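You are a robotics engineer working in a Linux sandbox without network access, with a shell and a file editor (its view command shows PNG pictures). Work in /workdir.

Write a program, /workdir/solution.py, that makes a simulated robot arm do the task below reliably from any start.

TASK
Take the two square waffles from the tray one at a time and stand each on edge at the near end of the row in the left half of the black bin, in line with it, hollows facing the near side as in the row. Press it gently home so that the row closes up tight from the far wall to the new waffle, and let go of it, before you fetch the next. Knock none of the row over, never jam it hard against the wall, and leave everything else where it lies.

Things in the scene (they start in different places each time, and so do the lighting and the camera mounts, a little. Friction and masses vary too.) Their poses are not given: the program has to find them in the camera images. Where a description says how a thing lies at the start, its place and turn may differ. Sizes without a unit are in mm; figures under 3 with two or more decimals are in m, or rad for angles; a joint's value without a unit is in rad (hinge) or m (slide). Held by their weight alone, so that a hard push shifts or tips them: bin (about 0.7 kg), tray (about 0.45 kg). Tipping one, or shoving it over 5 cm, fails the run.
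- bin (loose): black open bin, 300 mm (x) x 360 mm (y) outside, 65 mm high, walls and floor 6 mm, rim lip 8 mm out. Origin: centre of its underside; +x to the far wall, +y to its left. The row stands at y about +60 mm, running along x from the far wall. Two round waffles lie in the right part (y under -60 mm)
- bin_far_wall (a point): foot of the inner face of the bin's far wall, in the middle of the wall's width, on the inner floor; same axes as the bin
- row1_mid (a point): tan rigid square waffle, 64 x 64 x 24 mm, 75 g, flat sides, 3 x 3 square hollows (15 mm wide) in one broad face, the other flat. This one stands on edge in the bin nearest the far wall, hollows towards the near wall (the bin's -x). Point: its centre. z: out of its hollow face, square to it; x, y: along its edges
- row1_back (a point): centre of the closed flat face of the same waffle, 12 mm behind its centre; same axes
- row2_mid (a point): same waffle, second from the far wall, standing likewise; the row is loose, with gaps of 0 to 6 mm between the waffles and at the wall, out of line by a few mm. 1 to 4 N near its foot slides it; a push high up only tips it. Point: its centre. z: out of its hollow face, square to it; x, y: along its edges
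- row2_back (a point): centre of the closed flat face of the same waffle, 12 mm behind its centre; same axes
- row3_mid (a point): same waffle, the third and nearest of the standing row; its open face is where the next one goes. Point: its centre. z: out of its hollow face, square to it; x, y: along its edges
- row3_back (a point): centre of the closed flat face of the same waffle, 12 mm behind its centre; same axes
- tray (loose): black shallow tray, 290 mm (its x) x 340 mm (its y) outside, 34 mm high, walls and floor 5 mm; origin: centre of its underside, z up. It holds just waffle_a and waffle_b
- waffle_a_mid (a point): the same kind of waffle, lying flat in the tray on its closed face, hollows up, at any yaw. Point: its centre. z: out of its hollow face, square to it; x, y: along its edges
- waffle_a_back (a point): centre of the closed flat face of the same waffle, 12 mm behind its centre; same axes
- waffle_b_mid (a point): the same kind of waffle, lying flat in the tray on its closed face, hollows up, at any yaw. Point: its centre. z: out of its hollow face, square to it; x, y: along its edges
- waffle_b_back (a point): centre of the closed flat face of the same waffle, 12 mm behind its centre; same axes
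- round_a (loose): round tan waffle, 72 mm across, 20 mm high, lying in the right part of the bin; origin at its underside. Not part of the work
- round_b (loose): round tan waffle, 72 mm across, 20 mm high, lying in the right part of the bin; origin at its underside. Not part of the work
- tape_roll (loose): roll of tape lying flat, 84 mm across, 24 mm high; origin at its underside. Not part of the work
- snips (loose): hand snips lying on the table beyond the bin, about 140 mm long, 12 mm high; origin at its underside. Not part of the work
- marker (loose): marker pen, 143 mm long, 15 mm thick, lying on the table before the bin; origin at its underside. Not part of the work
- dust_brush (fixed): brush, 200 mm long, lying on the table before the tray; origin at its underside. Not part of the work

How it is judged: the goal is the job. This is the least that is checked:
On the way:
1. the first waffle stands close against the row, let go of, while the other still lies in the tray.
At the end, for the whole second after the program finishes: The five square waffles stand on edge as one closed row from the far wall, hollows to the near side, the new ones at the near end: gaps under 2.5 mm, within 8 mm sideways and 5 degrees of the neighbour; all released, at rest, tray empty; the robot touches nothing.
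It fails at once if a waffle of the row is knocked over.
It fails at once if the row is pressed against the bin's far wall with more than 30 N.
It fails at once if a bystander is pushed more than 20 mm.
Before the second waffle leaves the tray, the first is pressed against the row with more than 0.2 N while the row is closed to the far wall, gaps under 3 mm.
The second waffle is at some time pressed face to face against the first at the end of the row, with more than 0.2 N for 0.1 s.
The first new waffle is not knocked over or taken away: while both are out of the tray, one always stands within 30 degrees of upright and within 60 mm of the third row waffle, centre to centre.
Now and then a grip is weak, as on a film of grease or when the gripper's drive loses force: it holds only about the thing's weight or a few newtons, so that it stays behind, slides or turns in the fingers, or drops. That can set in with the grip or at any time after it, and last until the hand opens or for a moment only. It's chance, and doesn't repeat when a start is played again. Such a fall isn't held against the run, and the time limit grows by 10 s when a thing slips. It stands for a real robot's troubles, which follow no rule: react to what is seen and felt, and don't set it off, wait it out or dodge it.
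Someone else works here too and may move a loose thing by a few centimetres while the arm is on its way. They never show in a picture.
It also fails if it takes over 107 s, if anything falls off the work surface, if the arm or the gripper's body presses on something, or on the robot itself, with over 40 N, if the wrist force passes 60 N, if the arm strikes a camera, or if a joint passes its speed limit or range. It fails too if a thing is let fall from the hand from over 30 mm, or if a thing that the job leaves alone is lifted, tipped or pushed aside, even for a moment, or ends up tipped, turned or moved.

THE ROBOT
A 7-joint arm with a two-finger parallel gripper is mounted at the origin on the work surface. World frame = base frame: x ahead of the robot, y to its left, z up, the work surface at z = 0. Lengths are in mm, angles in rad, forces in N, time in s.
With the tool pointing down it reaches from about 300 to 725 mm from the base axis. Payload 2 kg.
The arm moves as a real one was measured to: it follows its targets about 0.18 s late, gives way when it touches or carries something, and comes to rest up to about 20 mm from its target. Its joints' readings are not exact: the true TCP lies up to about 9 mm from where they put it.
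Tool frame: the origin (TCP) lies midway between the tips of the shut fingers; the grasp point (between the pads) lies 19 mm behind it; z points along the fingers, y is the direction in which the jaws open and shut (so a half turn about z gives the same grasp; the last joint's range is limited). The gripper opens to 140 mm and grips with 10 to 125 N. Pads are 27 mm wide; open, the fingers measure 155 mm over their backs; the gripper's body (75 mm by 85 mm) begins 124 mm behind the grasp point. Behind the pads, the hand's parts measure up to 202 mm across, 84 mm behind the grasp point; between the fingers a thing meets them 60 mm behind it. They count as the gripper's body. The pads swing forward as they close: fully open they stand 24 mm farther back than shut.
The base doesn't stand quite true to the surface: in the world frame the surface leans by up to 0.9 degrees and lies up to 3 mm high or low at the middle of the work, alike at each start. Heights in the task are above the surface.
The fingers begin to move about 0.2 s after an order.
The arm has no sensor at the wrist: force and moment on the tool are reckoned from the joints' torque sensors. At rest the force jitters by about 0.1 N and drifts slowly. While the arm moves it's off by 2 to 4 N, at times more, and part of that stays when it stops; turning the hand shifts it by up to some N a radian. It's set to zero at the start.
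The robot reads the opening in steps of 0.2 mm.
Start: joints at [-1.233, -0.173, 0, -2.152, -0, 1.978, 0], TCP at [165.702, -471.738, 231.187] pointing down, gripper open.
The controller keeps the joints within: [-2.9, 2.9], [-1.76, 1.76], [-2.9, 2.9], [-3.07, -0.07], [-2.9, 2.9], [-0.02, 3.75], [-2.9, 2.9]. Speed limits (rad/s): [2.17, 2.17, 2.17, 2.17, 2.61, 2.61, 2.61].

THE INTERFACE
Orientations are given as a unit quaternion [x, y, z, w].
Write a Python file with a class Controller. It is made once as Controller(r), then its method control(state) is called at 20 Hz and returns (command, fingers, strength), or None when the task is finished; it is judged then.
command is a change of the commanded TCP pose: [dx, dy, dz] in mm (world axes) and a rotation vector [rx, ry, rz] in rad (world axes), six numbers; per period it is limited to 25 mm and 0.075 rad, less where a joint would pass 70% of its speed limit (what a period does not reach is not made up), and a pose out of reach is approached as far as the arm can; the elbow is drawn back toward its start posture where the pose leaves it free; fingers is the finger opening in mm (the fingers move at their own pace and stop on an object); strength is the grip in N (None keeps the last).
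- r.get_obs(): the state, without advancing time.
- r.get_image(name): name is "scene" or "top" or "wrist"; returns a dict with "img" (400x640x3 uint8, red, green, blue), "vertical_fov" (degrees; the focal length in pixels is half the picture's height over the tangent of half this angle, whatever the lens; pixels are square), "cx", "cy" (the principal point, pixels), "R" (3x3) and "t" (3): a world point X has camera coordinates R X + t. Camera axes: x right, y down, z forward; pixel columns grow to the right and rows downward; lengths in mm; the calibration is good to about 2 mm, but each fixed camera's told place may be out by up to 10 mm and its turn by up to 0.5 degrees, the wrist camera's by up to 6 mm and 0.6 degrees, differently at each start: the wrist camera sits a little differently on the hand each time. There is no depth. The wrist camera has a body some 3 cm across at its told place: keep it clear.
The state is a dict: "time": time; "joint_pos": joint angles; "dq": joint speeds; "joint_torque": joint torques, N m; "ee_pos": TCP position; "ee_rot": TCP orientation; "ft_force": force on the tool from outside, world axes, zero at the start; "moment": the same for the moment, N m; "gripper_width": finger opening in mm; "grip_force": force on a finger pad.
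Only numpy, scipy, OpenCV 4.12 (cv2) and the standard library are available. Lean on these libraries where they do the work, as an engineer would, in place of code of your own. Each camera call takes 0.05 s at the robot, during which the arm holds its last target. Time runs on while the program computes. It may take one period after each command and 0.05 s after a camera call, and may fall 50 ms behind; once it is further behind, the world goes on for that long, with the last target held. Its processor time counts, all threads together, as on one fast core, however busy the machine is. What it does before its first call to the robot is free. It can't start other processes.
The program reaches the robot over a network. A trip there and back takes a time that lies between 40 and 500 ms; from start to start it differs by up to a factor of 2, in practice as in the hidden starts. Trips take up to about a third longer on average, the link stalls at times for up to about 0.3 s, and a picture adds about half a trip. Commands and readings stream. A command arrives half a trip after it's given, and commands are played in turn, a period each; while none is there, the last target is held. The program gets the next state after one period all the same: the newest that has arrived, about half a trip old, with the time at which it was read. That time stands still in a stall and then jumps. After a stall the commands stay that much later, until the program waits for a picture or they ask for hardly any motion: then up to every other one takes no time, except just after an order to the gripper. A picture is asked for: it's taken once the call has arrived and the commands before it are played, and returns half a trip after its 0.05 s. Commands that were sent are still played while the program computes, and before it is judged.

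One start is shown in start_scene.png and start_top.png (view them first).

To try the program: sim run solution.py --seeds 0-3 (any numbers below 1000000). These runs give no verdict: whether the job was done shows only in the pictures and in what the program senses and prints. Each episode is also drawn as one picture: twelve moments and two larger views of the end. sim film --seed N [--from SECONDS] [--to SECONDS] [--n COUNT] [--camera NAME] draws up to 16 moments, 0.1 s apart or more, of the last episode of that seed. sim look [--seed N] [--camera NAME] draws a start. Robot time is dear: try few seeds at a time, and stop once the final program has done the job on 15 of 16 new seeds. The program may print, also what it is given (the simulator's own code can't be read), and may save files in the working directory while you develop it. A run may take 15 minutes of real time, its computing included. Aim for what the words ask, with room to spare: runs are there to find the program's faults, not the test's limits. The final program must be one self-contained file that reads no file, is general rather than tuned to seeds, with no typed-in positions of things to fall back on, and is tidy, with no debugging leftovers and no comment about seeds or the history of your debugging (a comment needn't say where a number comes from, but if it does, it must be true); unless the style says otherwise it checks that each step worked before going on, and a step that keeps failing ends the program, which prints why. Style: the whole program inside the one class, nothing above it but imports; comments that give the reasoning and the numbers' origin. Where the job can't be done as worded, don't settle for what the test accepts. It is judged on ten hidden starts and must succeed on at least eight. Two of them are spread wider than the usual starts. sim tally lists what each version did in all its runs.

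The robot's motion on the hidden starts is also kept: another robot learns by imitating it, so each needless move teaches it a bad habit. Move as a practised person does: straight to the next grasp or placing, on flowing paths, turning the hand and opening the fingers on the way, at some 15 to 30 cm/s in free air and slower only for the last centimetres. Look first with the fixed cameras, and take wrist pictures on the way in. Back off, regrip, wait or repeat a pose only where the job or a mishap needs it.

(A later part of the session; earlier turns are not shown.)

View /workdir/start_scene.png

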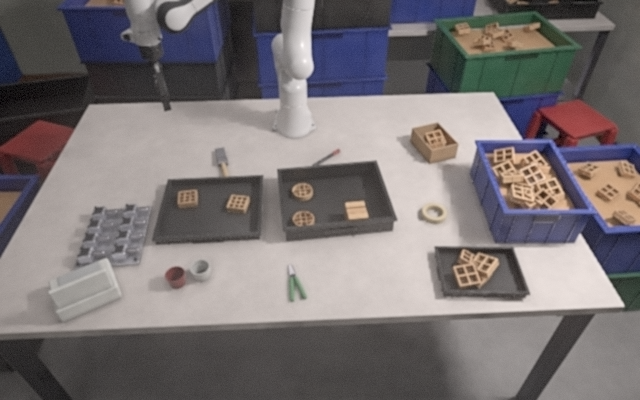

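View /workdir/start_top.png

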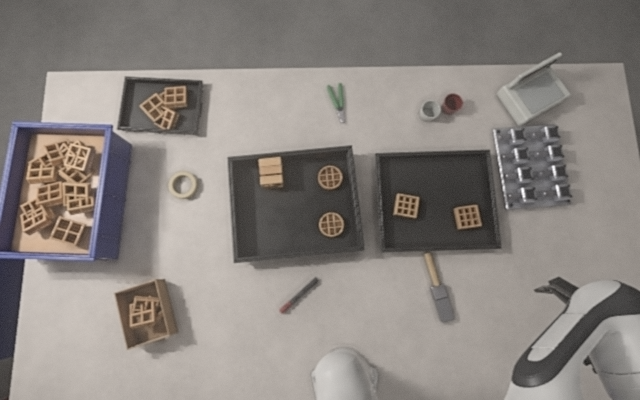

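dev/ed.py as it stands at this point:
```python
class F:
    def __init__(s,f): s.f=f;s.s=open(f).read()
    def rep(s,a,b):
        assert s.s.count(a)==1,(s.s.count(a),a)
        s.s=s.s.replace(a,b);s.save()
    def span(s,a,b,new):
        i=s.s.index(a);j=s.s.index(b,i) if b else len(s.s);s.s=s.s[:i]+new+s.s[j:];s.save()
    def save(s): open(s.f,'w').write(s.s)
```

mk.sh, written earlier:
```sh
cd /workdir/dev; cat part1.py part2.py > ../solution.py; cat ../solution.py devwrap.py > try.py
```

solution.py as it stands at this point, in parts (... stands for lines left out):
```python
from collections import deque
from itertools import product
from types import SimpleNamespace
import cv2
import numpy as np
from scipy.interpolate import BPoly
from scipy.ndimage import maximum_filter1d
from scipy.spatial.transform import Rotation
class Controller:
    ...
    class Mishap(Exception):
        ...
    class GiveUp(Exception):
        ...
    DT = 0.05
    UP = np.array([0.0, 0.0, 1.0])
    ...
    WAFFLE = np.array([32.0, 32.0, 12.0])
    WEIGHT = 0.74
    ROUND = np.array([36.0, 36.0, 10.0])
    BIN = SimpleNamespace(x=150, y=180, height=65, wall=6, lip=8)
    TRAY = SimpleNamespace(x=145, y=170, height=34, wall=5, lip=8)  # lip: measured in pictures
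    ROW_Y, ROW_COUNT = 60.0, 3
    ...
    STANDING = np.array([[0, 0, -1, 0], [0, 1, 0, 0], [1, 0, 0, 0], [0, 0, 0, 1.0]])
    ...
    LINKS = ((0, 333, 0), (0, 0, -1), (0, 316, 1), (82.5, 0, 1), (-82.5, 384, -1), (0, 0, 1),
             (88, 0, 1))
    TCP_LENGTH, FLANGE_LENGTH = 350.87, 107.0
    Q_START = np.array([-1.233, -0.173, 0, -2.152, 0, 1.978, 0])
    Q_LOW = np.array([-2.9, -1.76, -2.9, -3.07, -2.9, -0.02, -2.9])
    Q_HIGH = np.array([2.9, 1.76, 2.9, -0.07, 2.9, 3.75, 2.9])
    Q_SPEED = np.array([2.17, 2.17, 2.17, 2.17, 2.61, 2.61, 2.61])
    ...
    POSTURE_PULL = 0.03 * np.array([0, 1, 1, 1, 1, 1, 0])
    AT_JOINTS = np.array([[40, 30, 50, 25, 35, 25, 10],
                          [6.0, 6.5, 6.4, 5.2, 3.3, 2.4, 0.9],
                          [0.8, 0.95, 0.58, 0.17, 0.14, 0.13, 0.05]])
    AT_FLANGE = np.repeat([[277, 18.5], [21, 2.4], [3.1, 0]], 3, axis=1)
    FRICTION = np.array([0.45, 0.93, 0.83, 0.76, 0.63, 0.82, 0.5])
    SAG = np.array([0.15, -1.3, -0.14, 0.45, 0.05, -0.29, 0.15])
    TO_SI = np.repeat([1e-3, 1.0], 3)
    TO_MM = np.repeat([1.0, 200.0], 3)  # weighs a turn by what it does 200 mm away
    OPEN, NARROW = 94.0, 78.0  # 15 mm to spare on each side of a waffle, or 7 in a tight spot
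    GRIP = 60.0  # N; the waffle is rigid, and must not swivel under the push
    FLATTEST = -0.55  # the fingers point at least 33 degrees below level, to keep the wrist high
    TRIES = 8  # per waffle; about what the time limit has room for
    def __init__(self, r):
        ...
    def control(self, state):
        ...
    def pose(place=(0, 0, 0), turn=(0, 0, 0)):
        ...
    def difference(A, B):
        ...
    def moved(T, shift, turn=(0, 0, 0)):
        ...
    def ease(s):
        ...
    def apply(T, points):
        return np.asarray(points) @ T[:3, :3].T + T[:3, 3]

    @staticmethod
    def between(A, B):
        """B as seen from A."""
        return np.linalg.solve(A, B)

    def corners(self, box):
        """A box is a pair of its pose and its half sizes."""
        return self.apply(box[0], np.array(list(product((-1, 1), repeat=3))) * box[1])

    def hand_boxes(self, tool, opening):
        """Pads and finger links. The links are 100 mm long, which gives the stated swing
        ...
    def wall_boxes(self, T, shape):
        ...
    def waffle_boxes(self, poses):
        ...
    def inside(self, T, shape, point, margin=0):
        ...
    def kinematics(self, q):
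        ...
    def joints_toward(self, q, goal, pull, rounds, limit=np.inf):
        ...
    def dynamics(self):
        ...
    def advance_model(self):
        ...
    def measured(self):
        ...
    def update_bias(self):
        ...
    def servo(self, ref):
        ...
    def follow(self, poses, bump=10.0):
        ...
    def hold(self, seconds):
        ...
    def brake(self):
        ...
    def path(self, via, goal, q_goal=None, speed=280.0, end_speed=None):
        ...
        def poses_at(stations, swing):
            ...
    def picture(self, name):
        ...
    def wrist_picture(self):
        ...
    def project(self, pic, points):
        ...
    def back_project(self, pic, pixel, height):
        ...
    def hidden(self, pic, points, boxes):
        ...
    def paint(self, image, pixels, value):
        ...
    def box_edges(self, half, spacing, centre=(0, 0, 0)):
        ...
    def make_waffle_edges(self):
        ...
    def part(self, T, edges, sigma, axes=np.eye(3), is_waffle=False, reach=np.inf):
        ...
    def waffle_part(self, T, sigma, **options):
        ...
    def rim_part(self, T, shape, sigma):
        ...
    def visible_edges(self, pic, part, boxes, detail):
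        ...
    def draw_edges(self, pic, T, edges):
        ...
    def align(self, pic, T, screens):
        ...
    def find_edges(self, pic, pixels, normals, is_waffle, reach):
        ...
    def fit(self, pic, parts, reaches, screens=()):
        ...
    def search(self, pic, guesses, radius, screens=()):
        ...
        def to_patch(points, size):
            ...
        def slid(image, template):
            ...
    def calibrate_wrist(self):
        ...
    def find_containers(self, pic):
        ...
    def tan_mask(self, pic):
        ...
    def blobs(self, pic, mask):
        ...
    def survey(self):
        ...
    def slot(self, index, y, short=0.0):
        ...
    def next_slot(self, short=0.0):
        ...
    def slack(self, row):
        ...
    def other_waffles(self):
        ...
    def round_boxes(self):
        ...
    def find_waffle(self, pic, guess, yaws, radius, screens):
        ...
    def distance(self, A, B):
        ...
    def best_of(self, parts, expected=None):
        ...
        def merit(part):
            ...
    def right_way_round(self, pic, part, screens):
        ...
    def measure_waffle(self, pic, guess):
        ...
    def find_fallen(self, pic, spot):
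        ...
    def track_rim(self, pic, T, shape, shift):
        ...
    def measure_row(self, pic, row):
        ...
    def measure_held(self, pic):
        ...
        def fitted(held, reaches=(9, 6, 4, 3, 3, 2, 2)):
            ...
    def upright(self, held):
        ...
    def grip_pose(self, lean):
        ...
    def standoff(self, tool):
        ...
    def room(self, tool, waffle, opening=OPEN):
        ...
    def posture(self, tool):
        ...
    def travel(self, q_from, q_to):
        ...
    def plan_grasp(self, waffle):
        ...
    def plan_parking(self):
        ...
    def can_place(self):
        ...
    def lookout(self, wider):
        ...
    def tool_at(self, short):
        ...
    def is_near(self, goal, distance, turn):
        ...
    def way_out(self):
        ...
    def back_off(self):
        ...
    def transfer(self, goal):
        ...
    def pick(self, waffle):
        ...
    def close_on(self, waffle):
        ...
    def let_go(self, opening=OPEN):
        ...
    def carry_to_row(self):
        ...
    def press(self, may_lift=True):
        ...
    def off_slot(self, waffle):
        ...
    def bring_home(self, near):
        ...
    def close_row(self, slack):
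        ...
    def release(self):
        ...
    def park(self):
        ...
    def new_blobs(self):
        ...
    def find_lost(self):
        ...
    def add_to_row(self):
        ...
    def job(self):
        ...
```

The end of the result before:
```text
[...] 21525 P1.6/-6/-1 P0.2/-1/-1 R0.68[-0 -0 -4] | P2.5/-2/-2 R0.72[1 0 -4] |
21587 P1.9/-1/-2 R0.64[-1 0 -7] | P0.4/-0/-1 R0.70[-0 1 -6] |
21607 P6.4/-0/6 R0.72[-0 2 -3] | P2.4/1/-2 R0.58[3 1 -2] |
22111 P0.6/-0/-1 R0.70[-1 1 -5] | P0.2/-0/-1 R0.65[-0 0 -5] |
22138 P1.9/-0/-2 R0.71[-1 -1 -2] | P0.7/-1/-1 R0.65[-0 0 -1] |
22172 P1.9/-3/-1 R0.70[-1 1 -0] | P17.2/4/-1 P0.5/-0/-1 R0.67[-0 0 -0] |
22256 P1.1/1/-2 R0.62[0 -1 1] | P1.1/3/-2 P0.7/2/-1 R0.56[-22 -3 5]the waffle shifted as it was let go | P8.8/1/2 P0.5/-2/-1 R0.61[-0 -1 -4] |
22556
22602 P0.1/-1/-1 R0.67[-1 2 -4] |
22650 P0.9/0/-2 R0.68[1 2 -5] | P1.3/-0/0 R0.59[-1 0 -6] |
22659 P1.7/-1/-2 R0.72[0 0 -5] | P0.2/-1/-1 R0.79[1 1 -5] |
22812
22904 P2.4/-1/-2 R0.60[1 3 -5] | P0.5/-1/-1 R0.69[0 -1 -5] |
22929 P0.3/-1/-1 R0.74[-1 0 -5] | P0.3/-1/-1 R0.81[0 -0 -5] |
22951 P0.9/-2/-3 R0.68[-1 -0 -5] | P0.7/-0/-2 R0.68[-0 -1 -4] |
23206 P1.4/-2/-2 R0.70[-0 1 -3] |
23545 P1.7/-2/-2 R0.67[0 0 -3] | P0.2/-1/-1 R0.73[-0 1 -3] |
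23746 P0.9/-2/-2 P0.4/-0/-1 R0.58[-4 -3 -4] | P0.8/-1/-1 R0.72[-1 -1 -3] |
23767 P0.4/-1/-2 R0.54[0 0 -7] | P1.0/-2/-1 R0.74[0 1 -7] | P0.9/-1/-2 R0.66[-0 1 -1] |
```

```bash
cd /workdir/dev; sed -n 1,330p part2.py
```

```bash
cd /workdir/dev; sed -n '331,$p' part2.py; python -m pyflakes ../solution.py 2>&1 | head; awk 'length>108{print FNR": "$0}' ../solution.py; wc -l ../solution.py
```

```text
    def tan_mask(self, pic):
        return np.uint8(pic.tan > 0.6)

    def blobs(self, pic, mask):
        """Places of the patches in a top-picture mask that are big enough to be part of a waffle."""
        mask = cv2.morphologyEx(mask, cv2.MORPH_CLOSE, np.ones((3, 3)))
        mask = cv2.morphologyEx(mask, cv2.MORPH_OPEN, np.ones((4, 4)))
        _, _, stats, centres = cv2.connectedComponentsWithStats(mask)
        area = stats[1:, cv2.CC_STAT_AREA] * (pic.camera[2, 3] / pic.focal)**2
        return [self.back_project(pic, centre, 25) for centre in centres[1:][area > 700]]

    # ------------------------------------------------------------------ what is where
    # The row and the round waffles are kept in the bin's frame, and the waffle that waits its
    # turn in the tray's, so that they go along when their container is measured again.

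    def survey(self):
        """The whole scene from the top camera."""
        pic = self.picture("top")
        self.bin, self.tray = self.find_containers(pic)
        row = [self.bin @ self.slot(i, self.ROW_Y, 3 * (i + 1)) for i in range(self.ROW_COUNT)]
        (score, shift), = self.search(pic, [row], 30)
        if score < 0.5:
            raise self.GiveUp("there is no row of waffles in the bin")
        parts = [self.rim_part(self.bin, self.BIN, [2, 2, 0.1, 1e-4, 1e-4, 0.01])]
        parts += [self.waffle_part(self.moved(T, shift), [3, 4, 0.1, 1e-4, 1e-4, 0.02]) for T in row]
        self.fit(pic, parts, (2, 2, 2))
        self.row = [self.between(parts[0].T, part.T) for part in parts[1:]]

        found = []
        middle = self.tray @ self.pose((0, 0, self.TRAY.wall + self.WAFFLE[2]))
        for _ in range(2):
            screens = self.waffle_boxes(found)
            T = self.find_waffle(pic, middle, np.radians(np.arange(0, 90, 10)), 125, screens)
            part = self.waffle_part(T, [10, 10, 0.1, 1e-4, 1e-4, 0.2])
            self.fit(pic, [part], (2, 2, 2), screens)
            if part.score < 0.4 or not self.inside(self.tray, self.TRAY, part.T[:3, 3]):
                raise self.GiveUp("there are not two waffles in the tray")
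            found.append(part.T)
        self.waiting = [self.between(self.tray, T) for T in found]

        self.top_view = self.bin, self.tray
        self.scenery = self.tan_mask(pic)
        spots = [self.apply(np.linalg.inv(self.bin), spot) for spot in self.blobs(pic, self.scenery)]
        self.rounds = [self.pose((x, y, self.BIN.wall + self.ROUND[2])) for x, y, _ in spots
                       if abs(x) < self.BIN.x and -self.BIN.y < y < -20]
        for T, shape in ((self.bin, self.BIN), (self.tray, self.TRAY)):
            self.paint(self.scenery, self.project(pic, self.corners((T, (shape.x, shape.y, 30)))), 0)

    def slot(self, index, y, short=0.0):
        """The pose of the closed row's waffle number index, in the bin's frame."""
        x = self.BIN.x - self.BIN.wall - (2 * index + 1) * self.WAFFLE[2] - short
        return self.moved(self.STANDING, (x, y, self.BIN.wall + self.WAFFLE[0]))

    def next_slot(self, short=0.0):
        """In line with the row's last waffle, and up to 2 mm toward the line of the others."""
        ys = [T[1, 3] for T in self.row]
        return self.slot(len(ys), ys[-1] + np.clip(np.mean(ys) - ys[-1], -2, 2), short)

    def slack(self, row):
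        """By how much a row (in the bin's frame) is longer than it would be closed."""
        return self.slot(len(row) - 1, 0)[0, 3] - row[-1][0, 3]

    def other_waffles(self):
        return [self.bin @ T for T in self.row] + [self.tray @ T for T in self.waiting]

    def round_boxes(self):
        return [(self.bin @ T, self.ROUND * [0.85, 0.85, 1]) for T in self.rounds]

    def find_waffle(self, pic, guess, yaws, radius, screens):
        """Coarse pose of a waffle that rests as guess does, but may be turned and shifted."""
        for _ in range(2):  # the second pass has the perspective right
            poses = [self.moved(guess, 0, yaw * self.UP) for yaw in yaws]
            results = self.search(pic, [[T] for T in poses], radius, screens)
            best = np.argmax([score for score, _ in results])
            guess, yaws, radius = self.moved(poses[best], results[best][1]), (-0.07, 0, 0.07), 10
        return guess

    def distance(self, A, B):
        """How far a waffle's edges move between two poses."""
        return np.linalg.norm(self.difference(A, B) * np.repeat([1, self.WAFFLE[0]], 3))

    def best_of(self, parts, expected=None):
        """The best of several fits of one waffle. A bare outline is easy to match, so the amount
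        of edge explained counts as well. Against the light, a pose one wall's thickness off can
        match as well as the true one, so a fit far from the expected pose must be clearly better."""
        def merit(part):
            doubt = 0 if expected is None else min(self.distance(part.T, expected) / 14, 0.6)
            return part.score**2 * part.seen / (1 + doubt)

        return max(parts, key=merit)

    def right_way_round(self, pic, part, screens):
        """At a glancing view a waffle fits either way round, so the broad face in view is checked
        for ribs. In pictures they varied its brightness by 4 % or more, a plain face by 1 %."""
        sight = pic.camera[:3, 3] - part.T[:3, 3]
        toward = sight @ part.T[:3, 2]
        if abs(toward) - self.WAFFLE[2] < 0.12 * np.linalg.norm(sight):
            return part
        span = np.arange(-20, 21)
        face = np.dstack(np.meshgrid(span, span, np.sign(toward) * self.WAFFLE[2]))
        pixels = np.float32(self.project(pic, self.apply(part.T, face)))
        shade = np.log(cv2.remap(pic.bright, pixels, None, cv2.INTER_LINEAR) + 20)
        relief = max(np.median(np.abs(shade - cv2.blur(shade, size))) for size in ((13, 1), (1, 13)))
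        if (relief > 0.022) != (toward > 0):
            part = self.waffle_part(part.T @ self.pose(turn=(np.pi, 0, 0)), [3, 3, 3, 0.05, 0.05, 0.05])
            self.fit(pic, [part], (3, 2, 2), screens)
        return part

    def measure_waffle(self, pic, guess):
        """The waffle to be taken, in a wrist picture: at guess, or within 60 mm of it."""
        others = self.waffle_boxes(self.other_waffles())
        behind = self.hidden(pic, np.array(self.other_waffles())[:, :3, 3], [(guess, self.WAFFLE + 8)])
        found = self.find_waffle(pic, guess, np.radians([0, -13, 13, -26, 26, -39, 39]), 60,
                                 [box for box, skip in zip(others, behind) if not skip])
        aligned = self.moved(guess, self.align(pic, guess, others))
        parts = []
        for T, reaches in ((found, (7, 5, 3, 2, 2)), (aligned, (3, 3, 2, 2))):
            parts.append(self.waffle_part(T, [10, 10, 6, 0.03, 0.03, 0.2]))
            self.fit(pic, parts[-1:], reaches, others)
        part = self.best_of(parts, guess)
        if part.score > 0.45:
            part = self.right_way_round(pic, part, others)
        return part if part.score > 0.55 else self.best_of([part, self.find_fallen(pic, guess[:3, 3])])

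    def find_fallen(self, pic, spot):
        """A waffle near spot in a wrist picture, resting any way up: flat, on edge or leaning."""
        others = self.waffle_boxes(self.other_waffles())
        matches = []
        for tilt in np.radians([0, 20, 45, 68, 90, 112, 135, 160, 180]):
            T = self.pose(spot, (0, tilt, 0))
            T[2, 3] = self.BIN.wall + np.abs(T[2, :3]) @ self.WAFFLE
            yaws = np.radians(np.arange(0, 90 if abs(T[2, 2]) > 0.99 else 360, 15))
            poses = [self.moved(T, 0, yaw * self.UP) for yaw in yaws]
            results = self.search(pic, [[T] for T in poses], 45, others + self.round_boxes())
            ranked = sorted(zip(results, poses), key=lambda match: -match[0][0])
            matches += [(score, self.moved(T, shift)) for (score, shift), T in ranked[:3]]
        parts = [self.waffle_part(T, [10, 10, 10, 0.2, 0.2, 0.2])
                 for _, T in sorted(matches, key=lambda match: -match[0])[:14]]
        for part in parts:
            self.fit(pic, [part], (8, 6, 4, 3, 2, 2), others)
        return self.right_way_round(pic, self.best_of(parts), others)

    def track_rim(self, pic, T, shape, shift):
        """A container's pose in a wrist picture, whether or not it shares the shift that a waffle
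        in it has shown. T if too little of the rim is seen."""
        turn = 0.05 if np.linalg.norm(shift) > 20 else 0.01  # a part of the rim tells it poorly
        parts = [self.rim_part(self.moved(T, share * shift), shape, [15, 15, 3, 0.005, 0.005, turn])
                 for share in (0, 1)]
        for part in parts:
            self.fit(pic, [part], (22, 12, 6, 4))
        best = max(parts, key=lambda part: part.score)
        return best.T if best.score > 0.35 else T

    def measure_row(self, pic, row):
        """Bin and row (given in the bin's frame) together from a wrist picture, starting from the
        last waffle, which is in plain view. Returns that waffle's score; below 0.5, the picture
        is not trusted and nothing is updated."""
        screens = self.waffle_boxes([pic.tool @ self.held]) if self.holding else []
        (_, shift), = self.search(pic, [[self.bin @ T for T in row]], 60, screens)
        starts = [self.bin, self.moved(self.bin, shift)]
        if np.linalg.norm(shift) > 20:  # if someone has moved the bin, it may be turned too
            starts.append(self.track_rim(pic, self.bin, self.BIN, shift))
        fits = []
        for T in starts:
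            T = self.moved(T, self.align(pic, T @ row[-1], screens))
            parts = [self.rim_part(T, self.BIN, [4, 4, 3, 0.015, 0.015, 0.02])]
            parts += [self.waffle_part(T @ waffle, [2, 2, 0.2, 0.003, 0.005, 0.04], reach=3)
                      for waffle in row]
            self.fit(pic, parts, (9, 7, 5, 3, 2, 2), screens)
            fits.append(parts)
        parts = max(fits, key=lambda parts: parts[-1].score + 0.2 * parts[0].score)
        if parts[-1].score >= 0.5:
            self.bin = parts[0].T
            self.row = [self.between(self.bin, part.T) for part in parts[1:]]
        return parts[-1].score

    def measure_held(self, pic):
        """The waffle's pose in the hand. Returns how far it has slid or swivelled, in mm, which
        is infinite if it cannot be made out."""
        def fitted(held, reaches=(9, 6, 4, 3, 3, 2, 2)):
            part = self.waffle_part(pic.tool @ held, [6, 1.5, 6, 0.02, 0.15, 0.02], axes=pic.tool[:3, :3])
            self.fit(pic, [part], reaches)
            return part

        aligned = self.moved(self.held, self.align(pic, pic.tool @ self.held, []) @ pic.tool[:3, :3])
        parts = [fitted(self.held, (2, 2)), fitted(aligned, (3, 3, 2, 2)), fitted(self.held)]
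        if max(part.score for part in parts) < 0.6:
            # A weak grip lets it swivel about the pads and slide along them.
            angles = np.radians(np.arange(-96, 97, 12))
            swivels = [self.moved(self.held, 0, (0, angle, 0)) for angle in angles]
            results = self.search(pic, [[pic.tool @ T] for T in swivels], 35)
            for k in np.argsort([-score for score, _ in results])[:4]:
                # One picture leaves the distance open, so three are tried along the line of sight.
                T = self.moved(swivels[k], pic.tool[:3, :3].T @ results[k][1])
                sight = (T - self.mount)[:3, 3] / np.linalg.norm((T - self.mount)[:3, 3])
                T = self.moved(T, sight * ((swivels[k] - T)[:3, 3] @ sight))
                parts += [fitted(self.moved(T, step * sight - (0, T[1, 3], 0))) for step in (-15, 0, 15)]
        best = self.best_of(parts, pic.tool @ self.held)
        if best.score < 0.4:
            return np.inf
        held = self.between(pic.tool, best.T)
        slip = self.distance(held, self.held)
        self.held = self.upright(held)
        return slip

    def upright(self, held):
        """Of a held waffle's four like frames, the one whose x is up when it stands in the row."""
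        frames = [held @ self.pose(turn=(0, 0, k * np.pi / 2)) for k in range(4)]
        return min(frames, key=lambda T: T[1, 1])

    # ------------------------------------------------------------------ planning

    def grip_pose(self, lean):
        """The tool in the waffle's frame, the hand leaning from the hollows' axis toward +x. The
        pads' low corners stay 3.5 mm short of the closed face, so they touch neither the tray nor
        the row, and the patch they cover lies about the waffle's middle."""
        c, s = np.cos(lean), np.sin(lean)
        depth = -self.WAFFLE[2] + 3.5 + 13.5 * s
        T = np.array([[c, 0, -s, -9 * s], [0, -1, 0, 0], [-s, 0, -c, depth], [0, 0, 0, 1]])
        return T @ self.pose((0, 0, 3.6))  # at 64 mm the pads stand 3.6 mm behind the TCP

    def standoff(self, tool):
        """Where the approach to a grasp begins: the waffle shows between the fingers from there."""
        return self.moved(tool, 25 * self.UP - 55 * tool[:3, 2])

    def room(self, tool, waffle, opening=OPEN):
        """The hand's least distance from walls and other waffles when it takes or leaves a
        waffle; 0 if it would dip below the waffle's underside."""
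        boxes = self.hand_boxes(tool, opening) + self.hand_boxes(tool, 64)[::4]
        boxes += [(tool @ self.pose((0, 0, -195)), np.array([37.5, 42.5, 52])),  # body
                  (tool @ self.pose((0, 0, -300)), np.array([45, 45, 55])),  # wrist
                  (tool @ self.mount, np.array([20, 20, 20]))]  # camera
        grid = np.array(list(product((-1, 0, 1), (-1, 1), np.linspace(-1, 1, 6))))
        points = np.vstack([self.apply(T, grid * half) for T, half in boxes])
        if points[:, 2].min() < self.corners((waffle, self.WAFFLE))[:, 2].min() + 1:
            return 0.0
        things = self.wall_boxes(self.bin, self.BIN) + self.wall_boxes(self.tray, self.TRAY)
        things += self.waffle_boxes(self.tray @ T for T in self.waiting)
        # The pads are meant to come close to the row's face, so it counts as 3 mm farther off.
        things += [(self.bin @ T, self.WAFFLE - (0, 0, 3)) for T in self.row]
        gaps = [np.maximum(np.abs((points - T[:3, 3]) @ T[:3, :3]) - half, 0) for T, half in things]
        for T in self.rounds:
            offset = points - (self.bin @ T)[:3, 3]
            radial = np.c_[np.hypot(offset[:, 0], offset[:, 1]), offset[:, 2]]
            gaps.append(np.maximum(radial - self.ROUND[1:], 0))
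        return min(np.linalg.norm(gap, axis=1).min() for gap in gaps)

    def posture(self, tool):
        """Joints for a pose, and a cost that grows toward joint limits and singular postures.

        The search starts with the forearm rolled toward the hand's lean. A hand that points
        straight away from the base then comes out on the side of the stretched-out wrist
        that the bin, lying to the left, calls for.
        """
        bearing = np.arctan2(tool[1, 3], tool[0, 3])
        local = self.pose(turn=(0, 0, -bearing))[:3, :3] @ tool[:3, :3]
        out, left, _ = local[:, 2]
        roll = np.arctan2(left - 0.1 * (out > 0.4), 0.55 - out)
        q = np.array([bearing, 0.2, 0, -2.2, roll, 2.3, 0])
        spin = self.kinematics(q)[0][:3, :3].T @ tool[:3, 0]
        q[6] = np.clip(np.arctan2(spin[1], spin[0]), -2.7, 2.7)
        q = self.joints_toward(q, tool, 5 * self.POSTURE_PULL, 10, 0.5)
        q = self.joints_toward(q, tool, 0, 2, 0.5)
        T, J, _ = self.kinematics(q)
        margin = np.minimum(q - self.Q_LOW, self.Q_HIGH - q).min()
        if np.linalg.norm(self.difference(tool, T) * self.TO_MM) > 2 or margin < 0.08:
            return q, np.inf
        return q, 0.1 / margin + (0.1 / np.linalg.svd(J)[1][-1])**2

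    def travel(self, q_from, q_to):
        return np.max(np.abs(q_to - q_from) / self.Q_SPEED)

    def plan_grasp(self, waffle):
        """The best way to take a waffle, however it rests, or None.

        A direct grasp can go straight to the row. Failing one, any grasp will do that lets
        the waffle be parked for a second one: from either face, and off centre if need be.
        """
        slot = self.bin @ self.next_slot()
        placings = {}
        for direct, flips, leans, offsets in ((True, (0,), (48, 43, 54, 38, 88), (0,)),
                                              (False, (0, 1), (45, 20, 0, 68, 88), (0, 18, -18))):
            options = []
            for flip, quarter, lean, offset in product(flips, range(4), leans, offsets):
                grip = self.moved(self.grip_pose(np.radians(lean)), (offset, 0, 0))
                side = self.pose(turn=(flip * np.pi, 0, 0)) @ self.pose(turn=quarter * np.pi / 2 * self.UP)
                tool = waffle @ side @ grip
                if tool[2, 2] > self.FLATTEST:
                    continue
                opening, room = self.OPEN, self.room(tool, waffle)
                if room < 5:
                    opening, room = self.NARROW, self.room(tool, waffle, self.NARROW)
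                if room < 2.5:
                    continue
                q, cost = self.posture(tool)
                cost += 12 / room + self.travel(self.q_model, q)
                cost += (opening == self.NARROW) + 0.03 * abs(offset)
                if direct:
                    if lean not in placings:
                        placings[lean] = self.posture(slot @ grip)
                    q_place, strain = placings[lean]
                    cost += strain + self.travel(q, q_place) + 0.08 * abs(lean - 48)
                elif flip and lean < 40:
                    cost += 3  # too steep to tip the waffle onto its edge
                if np.isfinite(cost):
                    options.append(SimpleNamespace(cost=cost, direct=direct, room=room,
                                                   opening=opening, tool=side @ grip))
            if options:
                return min(options, key=lambda option: option.cost)
        return None

    def plan_parking(self):
        """A free spot and an attitude in which to leave the held waffle so that it can be taken
        again for the row: hollows up or on edge, and hollows down only as a last resort."""
        now = self.ref @ self.held
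        spots = [self.apply(self.bin, (-40, self.ROW_Y, self.BIN.wall))]
        spots += [self.apply(self.tray, (x, y, self.TRAY.wall))
                  for x, y in ((0, 0), *product((-50, 50), (-70, 70)))]
        spots = [spot for spot in spots
                 if all(np.linalg.norm(spot - T[:3, 3]) > 95 for T in self.other_waffles())]
        options = []
        for axis, sign, spot, eighth in product(range(3), (1, -1), spots, range(-3, 5)):
            level = Rotation.align_vectors([self.UP], [sign * now[:3, axis]])[0].as_rotvec()
            rest = self.moved(self.moved(now, 0, level), 0, eighth * np.pi / 4 * self.UP)
            rest[:3, 3] = spot + (self.WAFFLE[axis] + 1.5) * self.UP
            if (rest @ np.linalg.inv(self.held))[2, 2] < self.FLATTEST:
                effort = np.linalg.norm(self.difference(rest, now) * self.TO_MM)
                options.append((effort + 2000 * (rest[2, 2] < -0.5), rest))
        for _, rest in sorted(options, key=lambda option: option[0]):
            tool = rest @ np.linalg.inv(self.held)
```

```text
            if self.room(tool, rest) > 8 and self.posture(tool)[1] < 1.5:
                plan = self.plan_grasp(rest)
                if plan and (plan.direct or rest[2, 2] < -0.5):
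                    return rest
        raise self.GiveUp("there is no way to put the waffle down for a new grip")

    def can_place(self):
        """Whether the waffle, as it now sits in the hand, can be pressed against the row."""
        waffle = self.bin @ self.next_slot(self.slack(self.row))
        tool = waffle @ np.linalg.inv(self.held)
        return (tool[2, 2] < self.FLATTEST and self.room(tool, waffle) > 1.5
                and self.posture(tool)[1] < 10)

    def lookout(self, wider):
        """The tool's pose on the way in to the row from which the camera sees the row past the
        held waffle. The hand still points some 40 degrees to the right of straight away from the
        base: pointing straight away at this height would stretch the wrist out, a singularity."""
        aside = 35 if self.held[2, 0] > -0.85 else 90  # a steep hand hides more of the row
        offset = 0, -aside - wider, 105 + wider
        waffle = self.bin @ self.moved(self.next_slot(self.slack(self.row) + 20), offset)
        askew = np.arctan2(waffle[1, 3], waffle[0, 3]) - np.arctan2(self.bin[1, 0], self.bin[0, 0])
        return self.moved(waffle, 0, -np.clip(0.72 - askew, 0.2, 0.7) * self.UP) @ np.linalg.inv(self.held)

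    def tool_at(self, short):
        """The tool's pose with the held waffle that far short of its place. The waffle rides
        2 mm over the floor, and its foot leads by a degree so that the push acts low down.
        In trials it touched about 1.5 mm sooner than the camera said, which is allowed for."""
        waffle = self.moved(self.next_slot(short + 1.5), 2 * self.UP, (0, -0.017, 0))
        return self.bin @ waffle @ np.linalg.inv(self.held)

    def is_near(self, goal, distance, turn):
        move = self.difference(goal, self.ref)
        return np.linalg.norm(move[:3]) < distance and np.linalg.norm(move[3:]) < turn

    # ------------------------------------------------------------------ steps

    def way_out(self):
        """The point toward which the hand leaves: an open one draws back along its fingers so
        as not to brush the waffle between them, a full one rises."""
        here = self.ref[:3, 3]
        return here if self.holding or here[2] > 90 else here - 70 * self.ref[:3, 2] + 30 * self.UP

    def back_off(self):
        """Draw the held waffle straight back from the row; rising in touch would drag the row."""
        here, ahead = self.measured()[:3, 3], self.bin[:3, 0]
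        back = 8 + max(ahead @ (self.ref[:3, 3] - here), 0)
        self.push = np.zeros(3)
        yield from self.follow(self.path([], self.moved(self.ref, 2 * self.UP - back * ahead), speed=80))

    def transfer(self, goal):
        """Free motion to goal, in an arc that clears the bin's rim and the row (70 mm high)."""
        if self.touching and self.holding:
            yield from self.back_off()
        self.touching = False
        if self.is_near(goal, 90, 0.5) and min(goal[2, 3], self.ref[2, 3]) > 55:
            poses = self.path([], goal)
        else:
            via = np.array([self.way_out(), goal[:3, 3]])
            via[:, 2] = np.maximum(via[:, 2], 165 if self.holding else 135)
            poses = self.path(via, goal, self.posture(goal)[0])
        yield from self.follow(poses, 22)  # a big turn alone shifts the force reading by 10 N
        yield from self.hold(0.1)

    def pick(self, waffle):
        """Take the waffle. It is measured on the way in, as the top camera is too coarse and
        someone may have moved it meanwhile."""
        plan = None
        for look in range(4):
            plan = plan or self.plan_grasp(waffle)
            if plan is None:
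                raise self.GiveUp("the waffle lies where the fingers cannot get at it")
            self.fingers = plan.opening
            around = look == 0 and self.is_near(waffle @ plan.tool, 30, 0.5)  # as for a new grip
            if not around:
                yield from self.transfer(self.standoff(waffle @ plan.tool))
            pic = self.wrist_picture()
            part = self.measure_waffle(pic, waffle)
            if part.score < 0.35:
                self.last_seen = None
                raise self.Mishap("the waffle is not where it was seen")
            shift, turn = np.split(self.difference(part.T, waffle), 2)
            if self.inside(self.tray, self.TRAY, waffle[:3, 3]):
                self.tray = self.track_rim(pic, self.tray, self.TRAY, shift)
            waffle = self.last_seen = part.T
            tool = waffle @ plan.tool
            cramped = self.room(tool, waffle, plan.opening) < min(plan.room, 8) / 2
            if cramped or np.linalg.norm(turn) > 0.4 or not np.isfinite(self.posture(tool)[1]):
                plan = None
            elif part.score > 0.55 and np.linalg.norm(shift) < (12 if around else 45):
                break
        else:
            raise self.Mishap("the waffle could not be measured well enough to take it")
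        via = [] if around else tool[:3, 3] + 0.6 * (self.standoff(tool) - tool)[:3, 3]
        yield from self.follow(self.path(via, tool, speed=180, end_speed=60))
        yield from self.close_on(waffle)

    def close_on(self, waffle):
        """Shut the fingers, and check the grip by their opening and their force."""
        opening, self.fingers = self.fingers, 0.0
        for _ in range(24):
            yield from self.hold(self.DT)
            if self.state["grip_force"] > self.GRIP / 2:
                break
        # Under 60 N the pads read about 3 mm less than the waffle's width.
        wide_enough = abs(self.state["gripper_width"] - (2 * self.WAFFLE[0] - 2)) < 4
        if not wide_enough or self.state["grip_force"] < self.GRIP / 2:
            yield from self.let_go(opening)
            raise self.Mishap("the grip is weak" if wide_enough else "the fingers missed the waffle")
        self.holding = True
        held = self.between(self.measured(), waffle)
        held[1, 3] = 0  # the pads centre it
        self.held = self.upright(held)

    def let_go(self, opening=OPEN):
        self.holding, self.touching = False, True
        self.fingers = opening
        for _ in range(30):
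            yield from self.hold(self.DT)
            if self.state["gripper_width"] > self.NARROW - 4:
                self.push, self.touching = np.zeros(3), False
                return
        raise self.GiveUp("the fingers do not open")

    def carry_to_row(self):
        """Go to the lookout and measure waffle, row and bin in one picture. Returns whether the
        waffle could be made out in the hand."""
        wider = 0
        for look in range(3):
            yield from self.transfer(self.lookout(wider))
            pic, before = self.wrist_picture(), self.bin @ self.next_slot()
            if not np.isfinite(self.measure_held(pic)):
                yield from self.hold(0.3)  # if it is just falling out, the fingers will tell
                return False
            if self.measure_row(pic, self.row) < 0.5:  # moved, it may lie behind the held waffle
                wider += 30
            elif look or self.distance(self.bin @ self.next_slot(), before) < 28:
                return True
        raise self.GiveUp("the row's last waffle is not standing where it should")

    def press(self, may_lift=True):
        """Set the waffle down before the row and slide it home. Returns whether it was felt to
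        come up against the closed row. A light push stays on.

        The row slides at 1 to 4 N, and in trials the whole bin slid at 3 to 6 N, so force alone
        cannot always tell the wall. The hand goes to the place that the camera gave and creeps
        on from there until it feels more than the row's friction, or feels the row and stops.
        """
        ahead = self.bin[:3, 0]
        meet = self.slack(self.row)
        end = min(meet, 0)
        friction = 4 if len(self.row) == self.ROW_COUNT else 2  # once closed, the row does not slide
        home = self.tool_at(end)
        via = [] if self.is_near(home, 60, 0.5) else self.tool_at(meet + 20)[:3, 3] + 20 * self.UP
        yield from self.follow(self.path(via, self.tool_at(meet + 8), speed=220, end_speed=60))

        short, speed, force, self.touching = meet + 8, 5.0, 0.0, False
        free = np.median(self.forces, axis=0)
        readings = {}  # by time, so that a stalled link does not look like a stalled hand
        while short > end - 10:
            speed = min(speed + 3, 20, 4 + 6 * max(short - end, 0))
            short -= speed * self.DT
            if short < meet + 0.5:
                force, self.touching = min(force + 0.3, 1.5), True
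            self.push = force * ahead
            yield from self.follow([self.tool_at(short)])
            if may_lift and short > meet and self.state["ft_force"][2] - free[2] > 3.5:
                # The floor lies higher than the camera said; its friction would pass for the row.
                self.bin = self.moved(self.bin, 4 * self.UP)
                return (yield from self.press(False))
            readings[self.state["time"]] = (ahead @ (self.state["ee_pos"] - home[:3, 3]),
                                            -ahead @ self.state["ft_force"])
            past, felt = np.array(list(readings.values())).T
            if len(past) < 12:  # these are from before the touch: they give the force's zero
                continue
            felt, still = np.mean(felt[-2:]) - np.median(felt[4:11]), np.ptp(past[-4:]) < 0.25
            past = past[-1]
            blocked = felt > friction or (felt > 2 and (past > 2.5 or (still and past > -1)))
            if past > 7 or felt > 10 or (blocked and short < end):
                break
        self.push = 0.7 * ahead
        return felt > 2 and past > -10

    def off_slot(self, waffle):
        """How a waffle lies against its place in the row: ahead and to the left in mm, then its
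        lean toward the wall and its other misalignment in degrees."""
        x, y, _, *turn = self.difference(self.between(self.bin, waffle), self.next_slot())
        roll, lean, yaw = np.degrees(turn)
        return x, y, lean, np.hypot(roll, yaw)

    def bring_home(self, near):
        """Press the held waffle against the row; near says that it was just taken up there.
        Returns "home", "standing" if it stands before the row but needs a new grip, or None if it
        has to be parked."""
        for _ in range(3):
            if not (near or (yield from self.carry_to_row())) or not self.can_place():
                return None
            arrived = yield from self.press()
            pic = self.wrist_picture()
            slip = self.measure_held(pic)
            waffle = self.last_seen = pic.tool @ self.held
            # The row has been pushed along at least as far as the waffle now reaches.
            reach = self.corners((self.between(self.bin, waffle), self.WAFFLE))[:, 0].max()
            slack = max(self.next_slot()[0, 3] + self.WAFFLE[2] - reach, 0)
            self.close_row(slack)
            # Well inside the task's 8 mm and 5 degrees. Leaning on the row would leave a gap at the foot.
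            ahead, aside, lean, askew = self.off_slot(waffle)
            if arrived and slip < 4.5 and ahead > -11 and abs(aside) < 4.5 and -5 < lean < 3 and askew < 3:
                self.close_row(0)
                return "home"
            self.push = np.zeros(3)
            if not np.isfinite(slip):
                yield from self.hold(0.3)  # if it is just falling out, the fingers will tell
                return None
            if slip >= 4.5:  # more pressing would only slip again
                print(f"At {self.state['time']:.1f} s the waffle slid in the fingers.")
                if not self.can_place():
                    return None
                yield from self.follow(self.path([], self.tool_at(self.slack(self.row) + 4), speed=60))
                self.last_seen = self.ref @ self.held
                return "standing"
            near = arrived  # if the row was not felt where expected, it is looked at again
        raise self.GiveUp("the row cannot be pressed closed")

    def close_row(self, slack):
        """Note that the row has been pushed together to within slack."""
        self.row = [self.slot(i, T[1, 3], np.clip(self.slot(i, 0)[0, 3] - T[0, 3], 0, slack))
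                    for i, T in enumerate(self.row)]

    def release(self):
        """Let go of the waffle at the row's end and check that it stays there."""
        before = self.last_seen
        yield from self.let_go()
        pic = self.wrist_picture()
        # It should just have dropped the last few mm and come upright.
        level = self.moved(before, 0, np.cross(before[:3, 0], self.bin[:3, 2]))
        parts = [self.waffle_part(self.moved(level, -drop * self.UP), [0.5, 2, 1, 0.01, 0.01, 0.02])
                 for drop in (0, 2, 4, 6, 8)]
        aligned = self.moved(level, self.align(pic, level, []))
        parts.append(self.waffle_part(aligned, [3, 3, 3, 0.02, 0.02, 0.03]))
        for part in parts:
            self.fit(pic, [part], (3, 2, 2))
        part = self.best_of(parts, self.moved(level, -4 * self.UP))
        ahead, aside, lean, askew = self.off_slot(part.T)
        if part.score < 0.42:
            raise self.Mishap("the waffle did not stay where it was put")
        self.last_seen = part.T
        if ahead < min(self.off_slot(before)[0], 0) - 4.5 or abs(aside) > 6 or abs(lean) > 5 or askew > 4:
            raise self.Mishap("the waffle shifted as it was let go")
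        row = self.row + [self.slot(len(self.row), self.next_slot()[1, 3] + aside)]
        if not self.waiting:  # the first is seen again when the second is brought
            yield from self.follow(self.path([], self.moved(self.ref, self.way_out() - self.ref[:3, 3])))
            score = self.measure_row(self.wrist_picture(), row)
            if score < 0.5 or self.slack(self.row) - self.slack(self.row[:-1]) > 2:
                self.row = row[:-1]
                raise self.Mishap("the waffle does not stand close against the row")
        self.row = row

    def park(self):
        """Put the held waffle down for a new grip."""
        for _ in range(2):
            rest = self.plan_parking()
            yield from self.transfer(self.moved(rest, 70 * self.UP) @ np.linalg.inv(self.held))
            if not 8 < self.measure_held(self.wrist_picture()) < np.inf:
                break
        # Measuring may have renamed the waffle's sides, so the nearest like frame is taken.
        now = self.ref @ self.held
        rest = min((rest @ self.pose(turn=(0, 0, k * np.pi / 2)) for k in range(4)),
                   key=lambda T: np.linalg.norm(self.difference(T, now)[3:]))
        yield from self.follow(self.path([], rest @ np.linalg.inv(self.held), speed=180, end_speed=50), 15)
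        self.last_seen = rest
        yield from self.let_go()

    def new_blobs(self):
        """Tan patches in the top picture that nothing known accounts for, nearest the hand first."""
        pic = self.picture("top")
        mask = self.tan_mask(pic) & (1 - cv2.dilate(self.scenery, np.ones((3, 3))))
        T_bin, T_tray = self.top_view
        known = self.waffle_boxes([T_bin @ T for T in self.row] + [T_tray @ T for T in self.waiting])
        for T, half in known + [(T_bin @ T, self.ROUND) for T in self.rounds]:
            self.paint(mask, self.project(pic, self.corners((T, half + 3))), 0)
        return sorted(self.blobs(pic, mask), key=lambda spot: np.linalg.norm(spot - self.ref[:3, 3]))

    def find_lost(self):
        """Find a waffle that has fallen: roughly from the top, then exactly from the wrist."""
        yield from self.hold(0.3)
        for stand_aside in (False, True):
            if stand_aside:  # the arm may be hiding it from the top camera
                yield from self.transfer(self.kinematics(self.Q_START)[0])
            for spot in self.new_blobs()[:2]:
                views = []
                for yaw in np.arange(8) * np.pi / 4:  # a slant shows the sides as well as the top
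                    frame = self.pose(spot, yaw * self.UP) @ self.grip_pose(0.4)
                    view = frame @ self.pose((25, 0, -115))
                    q, cost = self.posture(view)
                    views.append((cost + 2 * self.travel(self.q_model, q), view))
                cost, view = min(views, key=lambda option: option[0])
                if not np.isfinite(cost):
                    continue
                yield from self.transfer(view)
                pic = self.wrist_picture()
                part = self.find_fallen(pic, spot)
                if part.score > 0.45:
                    if self.inside(self.bin, self.BIN, spot, 80):
                        self.bin = self.track_rim(pic, self.bin, self.BIN, np.zeros(3))
                    if self.inside(self.tray, self.TRAY, spot, 80):
                        self.tray = self.track_rim(pic, self.tray, self.TRAY, np.zeros(3))
                    self.last_seen = part.T
                    return
        raise self.GiveUp("the waffle that fell cannot be found")

    def add_to_row(self):
        """Get the waffle at last_seen into the row, starting over from wherever a try leaves it."""
        for _ in range(self.TRIES):
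            try:
                near = False
                if not self.holding:
                    if self.last_seen is None:
                        yield from self.find_lost()
                    yield from self.pick(self.last_seen)
                    near = self.is_near(self.tool_at(0), 60, 0.5)
                outcome = (yield from self.bring_home(near)) if self.can_place() else None
                if outcome == "home":
                    yield from self.release()
                    return
                yield from self.let_go() if outcome == "standing" else self.park()
            except self.Mishap as mishap:
                print(f"At {self.state['time']:.1f} s {mishap}.")
                if not self.holding:
                    self.fingers, self.touching = self.fingers or self.OPEN, False
                yield from self.brake()
                # A waffle that was lost while the hand was still over it has stayed behind.
                if self.last_seen is not None and np.linalg.norm((self.last_seen - self.ref)[:2, 3]) > 110:
                    self.last_seen = None
        raise self.GiveUp(f"the waffle is still not in the row after {self.TRIES} tries")

    def job(self):
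        self.calibrate_wrist()
        self.survey()
        # The waffle on the right, nearer the hand's start, goes first.
        self.waiting.sort(key=lambda T: -(self.tray @ T)[1, 3])
        while self.waiting:
            self.last_seen = self.tray @ self.waiting.pop()
            yield from self.add_to_row()
        print(f"Done: {len(self.row)} waffles stand in a closed row.")
1333 ../solution.py
```

```bash
cd /workdir/dev; cat > e15.py <<'E'
from ed import F
f=F('part2.py')
f.rep("""        for _ in range(self.TRIES):
            try:
                near = False
                if not self.holding:
                    if self.last_seen is None:
                        yield from self.find_lost()
                    yield from self.pick(self.last_seen)
                    near = self.is_near(self.tool_at(0), 60, 0.5)
                outcome = (yield from self.bring_home(near)) if self.can_place() else None
""","""        outcome = None
        for _ in range(self.TRIES):
            try:
                if not self.holding:
                    if self.last_seen is None:
                        outcome = None
                        yield from self.find_lost()
                    yield from self.pick(self.last_seen)
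                near, outcome = outcome is not None, None
                if self.can_place():
                    outcome = yield from self.bring_home(near)
""")
f.rep("near says that it was just taken up there.","near says that it was just let go of there.")
f.rep("read about 3 mm less","read 2 to 3 mm less")
d=f.s[f.s.index("    def distance("):f.s.index("    def best_of(")];f.rep(d,"")
F('part1.py').rep("    def corners(self",d+"    def corners(self")
E
python e15.py; sh mk.sh; cd ..; md5sum solution.py; sim run solution.py --seeds 100-107 | tee dev/final1.txt
```

```text
b3a175f277f08ca5670fe652cafaa554  solution.py
seed 100: ran (28.47 s, 0.71 s of it while the program computed)
  peaks (forces smoothed over 0.04 s; joint_speed as a share of its limit): {'wrist_N': 4.68, 'joint_speed': 0.54}
  printed:
    Done: 5 waffles stand in a closed row.
seed 101: ran (29.92 s, 0.7 s of it while the program computed)
  peaks (forces smoothed over 0.04 s; joint_speed as a share of its limit): {'wrist_N': 6.21, 'joint_speed': 0.55}
  printed:
    Done: 5 waffles stand in a closed row.
seed 102: ran (28.86 s, 0.7 s of it while the program computed)
  peaks (forces smoothed over 0.04 s; joint_speed as a share of its limit): {'wrist_N': 5.71, 'joint_speed': 0.51}
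  printed:
    Done: 5 waffles stand in a closed row.
seed 103: ran (31.76 s, 0.69 s of it while the program computed)
  peaks (forces smoothed over 0.04 s; joint_speed as a share of its limit): {'wrist_N': 6.23, 'joint_speed': 0.55}
  printed:
    Done: 5 waffles stand in a closed row.
seed 104: ran (34.8 s, 0.78 s of it while the program computed)
  peaks (forces smoothed over 0.04 s; joint_speed as a share of its limit): {'wrist_N': 6.32, 'joint_speed': 0.55}
  printed:
    At 7.2 s the waffle slipped out of the fingers.
    Done: 5 waffles stand in a closed row.
seed 105: ran (30.84 s, 0.77 s of it while the program computed)
  peaks (forces smoothed over 0.04 s; joint_speed as a share of its limit): {'wrist_N': 4.82, 'joint_speed': 0.54}
  printed:
    Done: 5 waffles stand in a closed row.
seed 106: ran (28.44 s, 0.87 s of it while the program computed)
  peaks (forces smoothed over 0.04 s; joint_speed as a share of its limit): {'wrist_N': 4.42, 'joint_speed': 0.52}
  printed:
    Done: 5 waffles stand in a closed row.
seed 107: ran (28.46 s, 0.71 s of it while the program computed)
  peaks (forces smoothed over 0.04 s; joint_speed as a share of its limit): {'wrist_N': 6.94, 'joint_speed': 0.54}
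  printed:
    Done: 5 waffles stand in a closed row.
seed 100 drawn, picture: /workdir/pics/film_51_100.png
seed 101 drawn, picture: /workdir/pics/film_51_101.png
seed 102 drawn, picture: /workdir/pics/film_51_102.png
seed 103 drawn, picture: /workdir/pics/film_51_103.png
seed 104 drawn, picture: /workdir/pics/film_51_104.png
seed 105 drawn, picture: /workdir/pics/film_51_105.png
seed 106 drawn, picture: /workdir/pics/film_51_106.png
seed 107 drawn, picture: /workdir/pics/film_51_107.png
8 run
```

View /workdir/pics/film_51_104.png

```bash
cd /workdir; sim film --help 2>&1 | head -20; python -c "
import cv2;print(cv2.imread('pics/film_51_104.png').shape)"; sim film --seed 100 --from 27.5 --to 29 --n 1 --camera wrist
```

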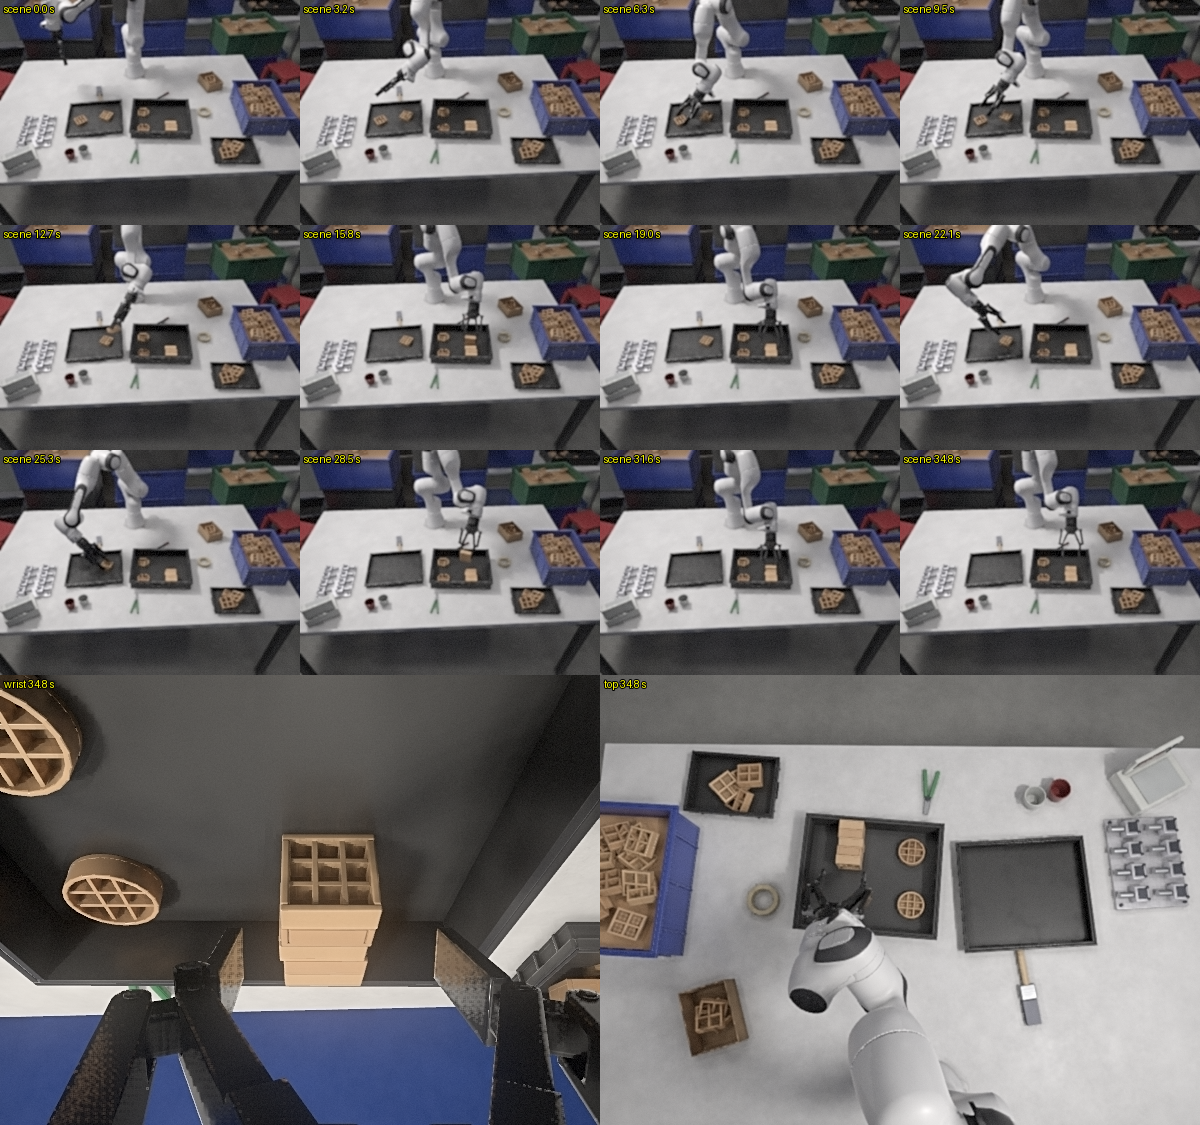

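```text
usage: sim film [-h] [--seed SEED] [--from START] [--to STOP] [--n N]
                [--camera CAMERA]

options:
  -h, --help       show this help message and exit
  --seed SEED
  --from START
  --to STOP
  --n N
  --camera CAMERA
(1125, 1200, 3)
picture: /workdir/pics/part_1_100.png
```

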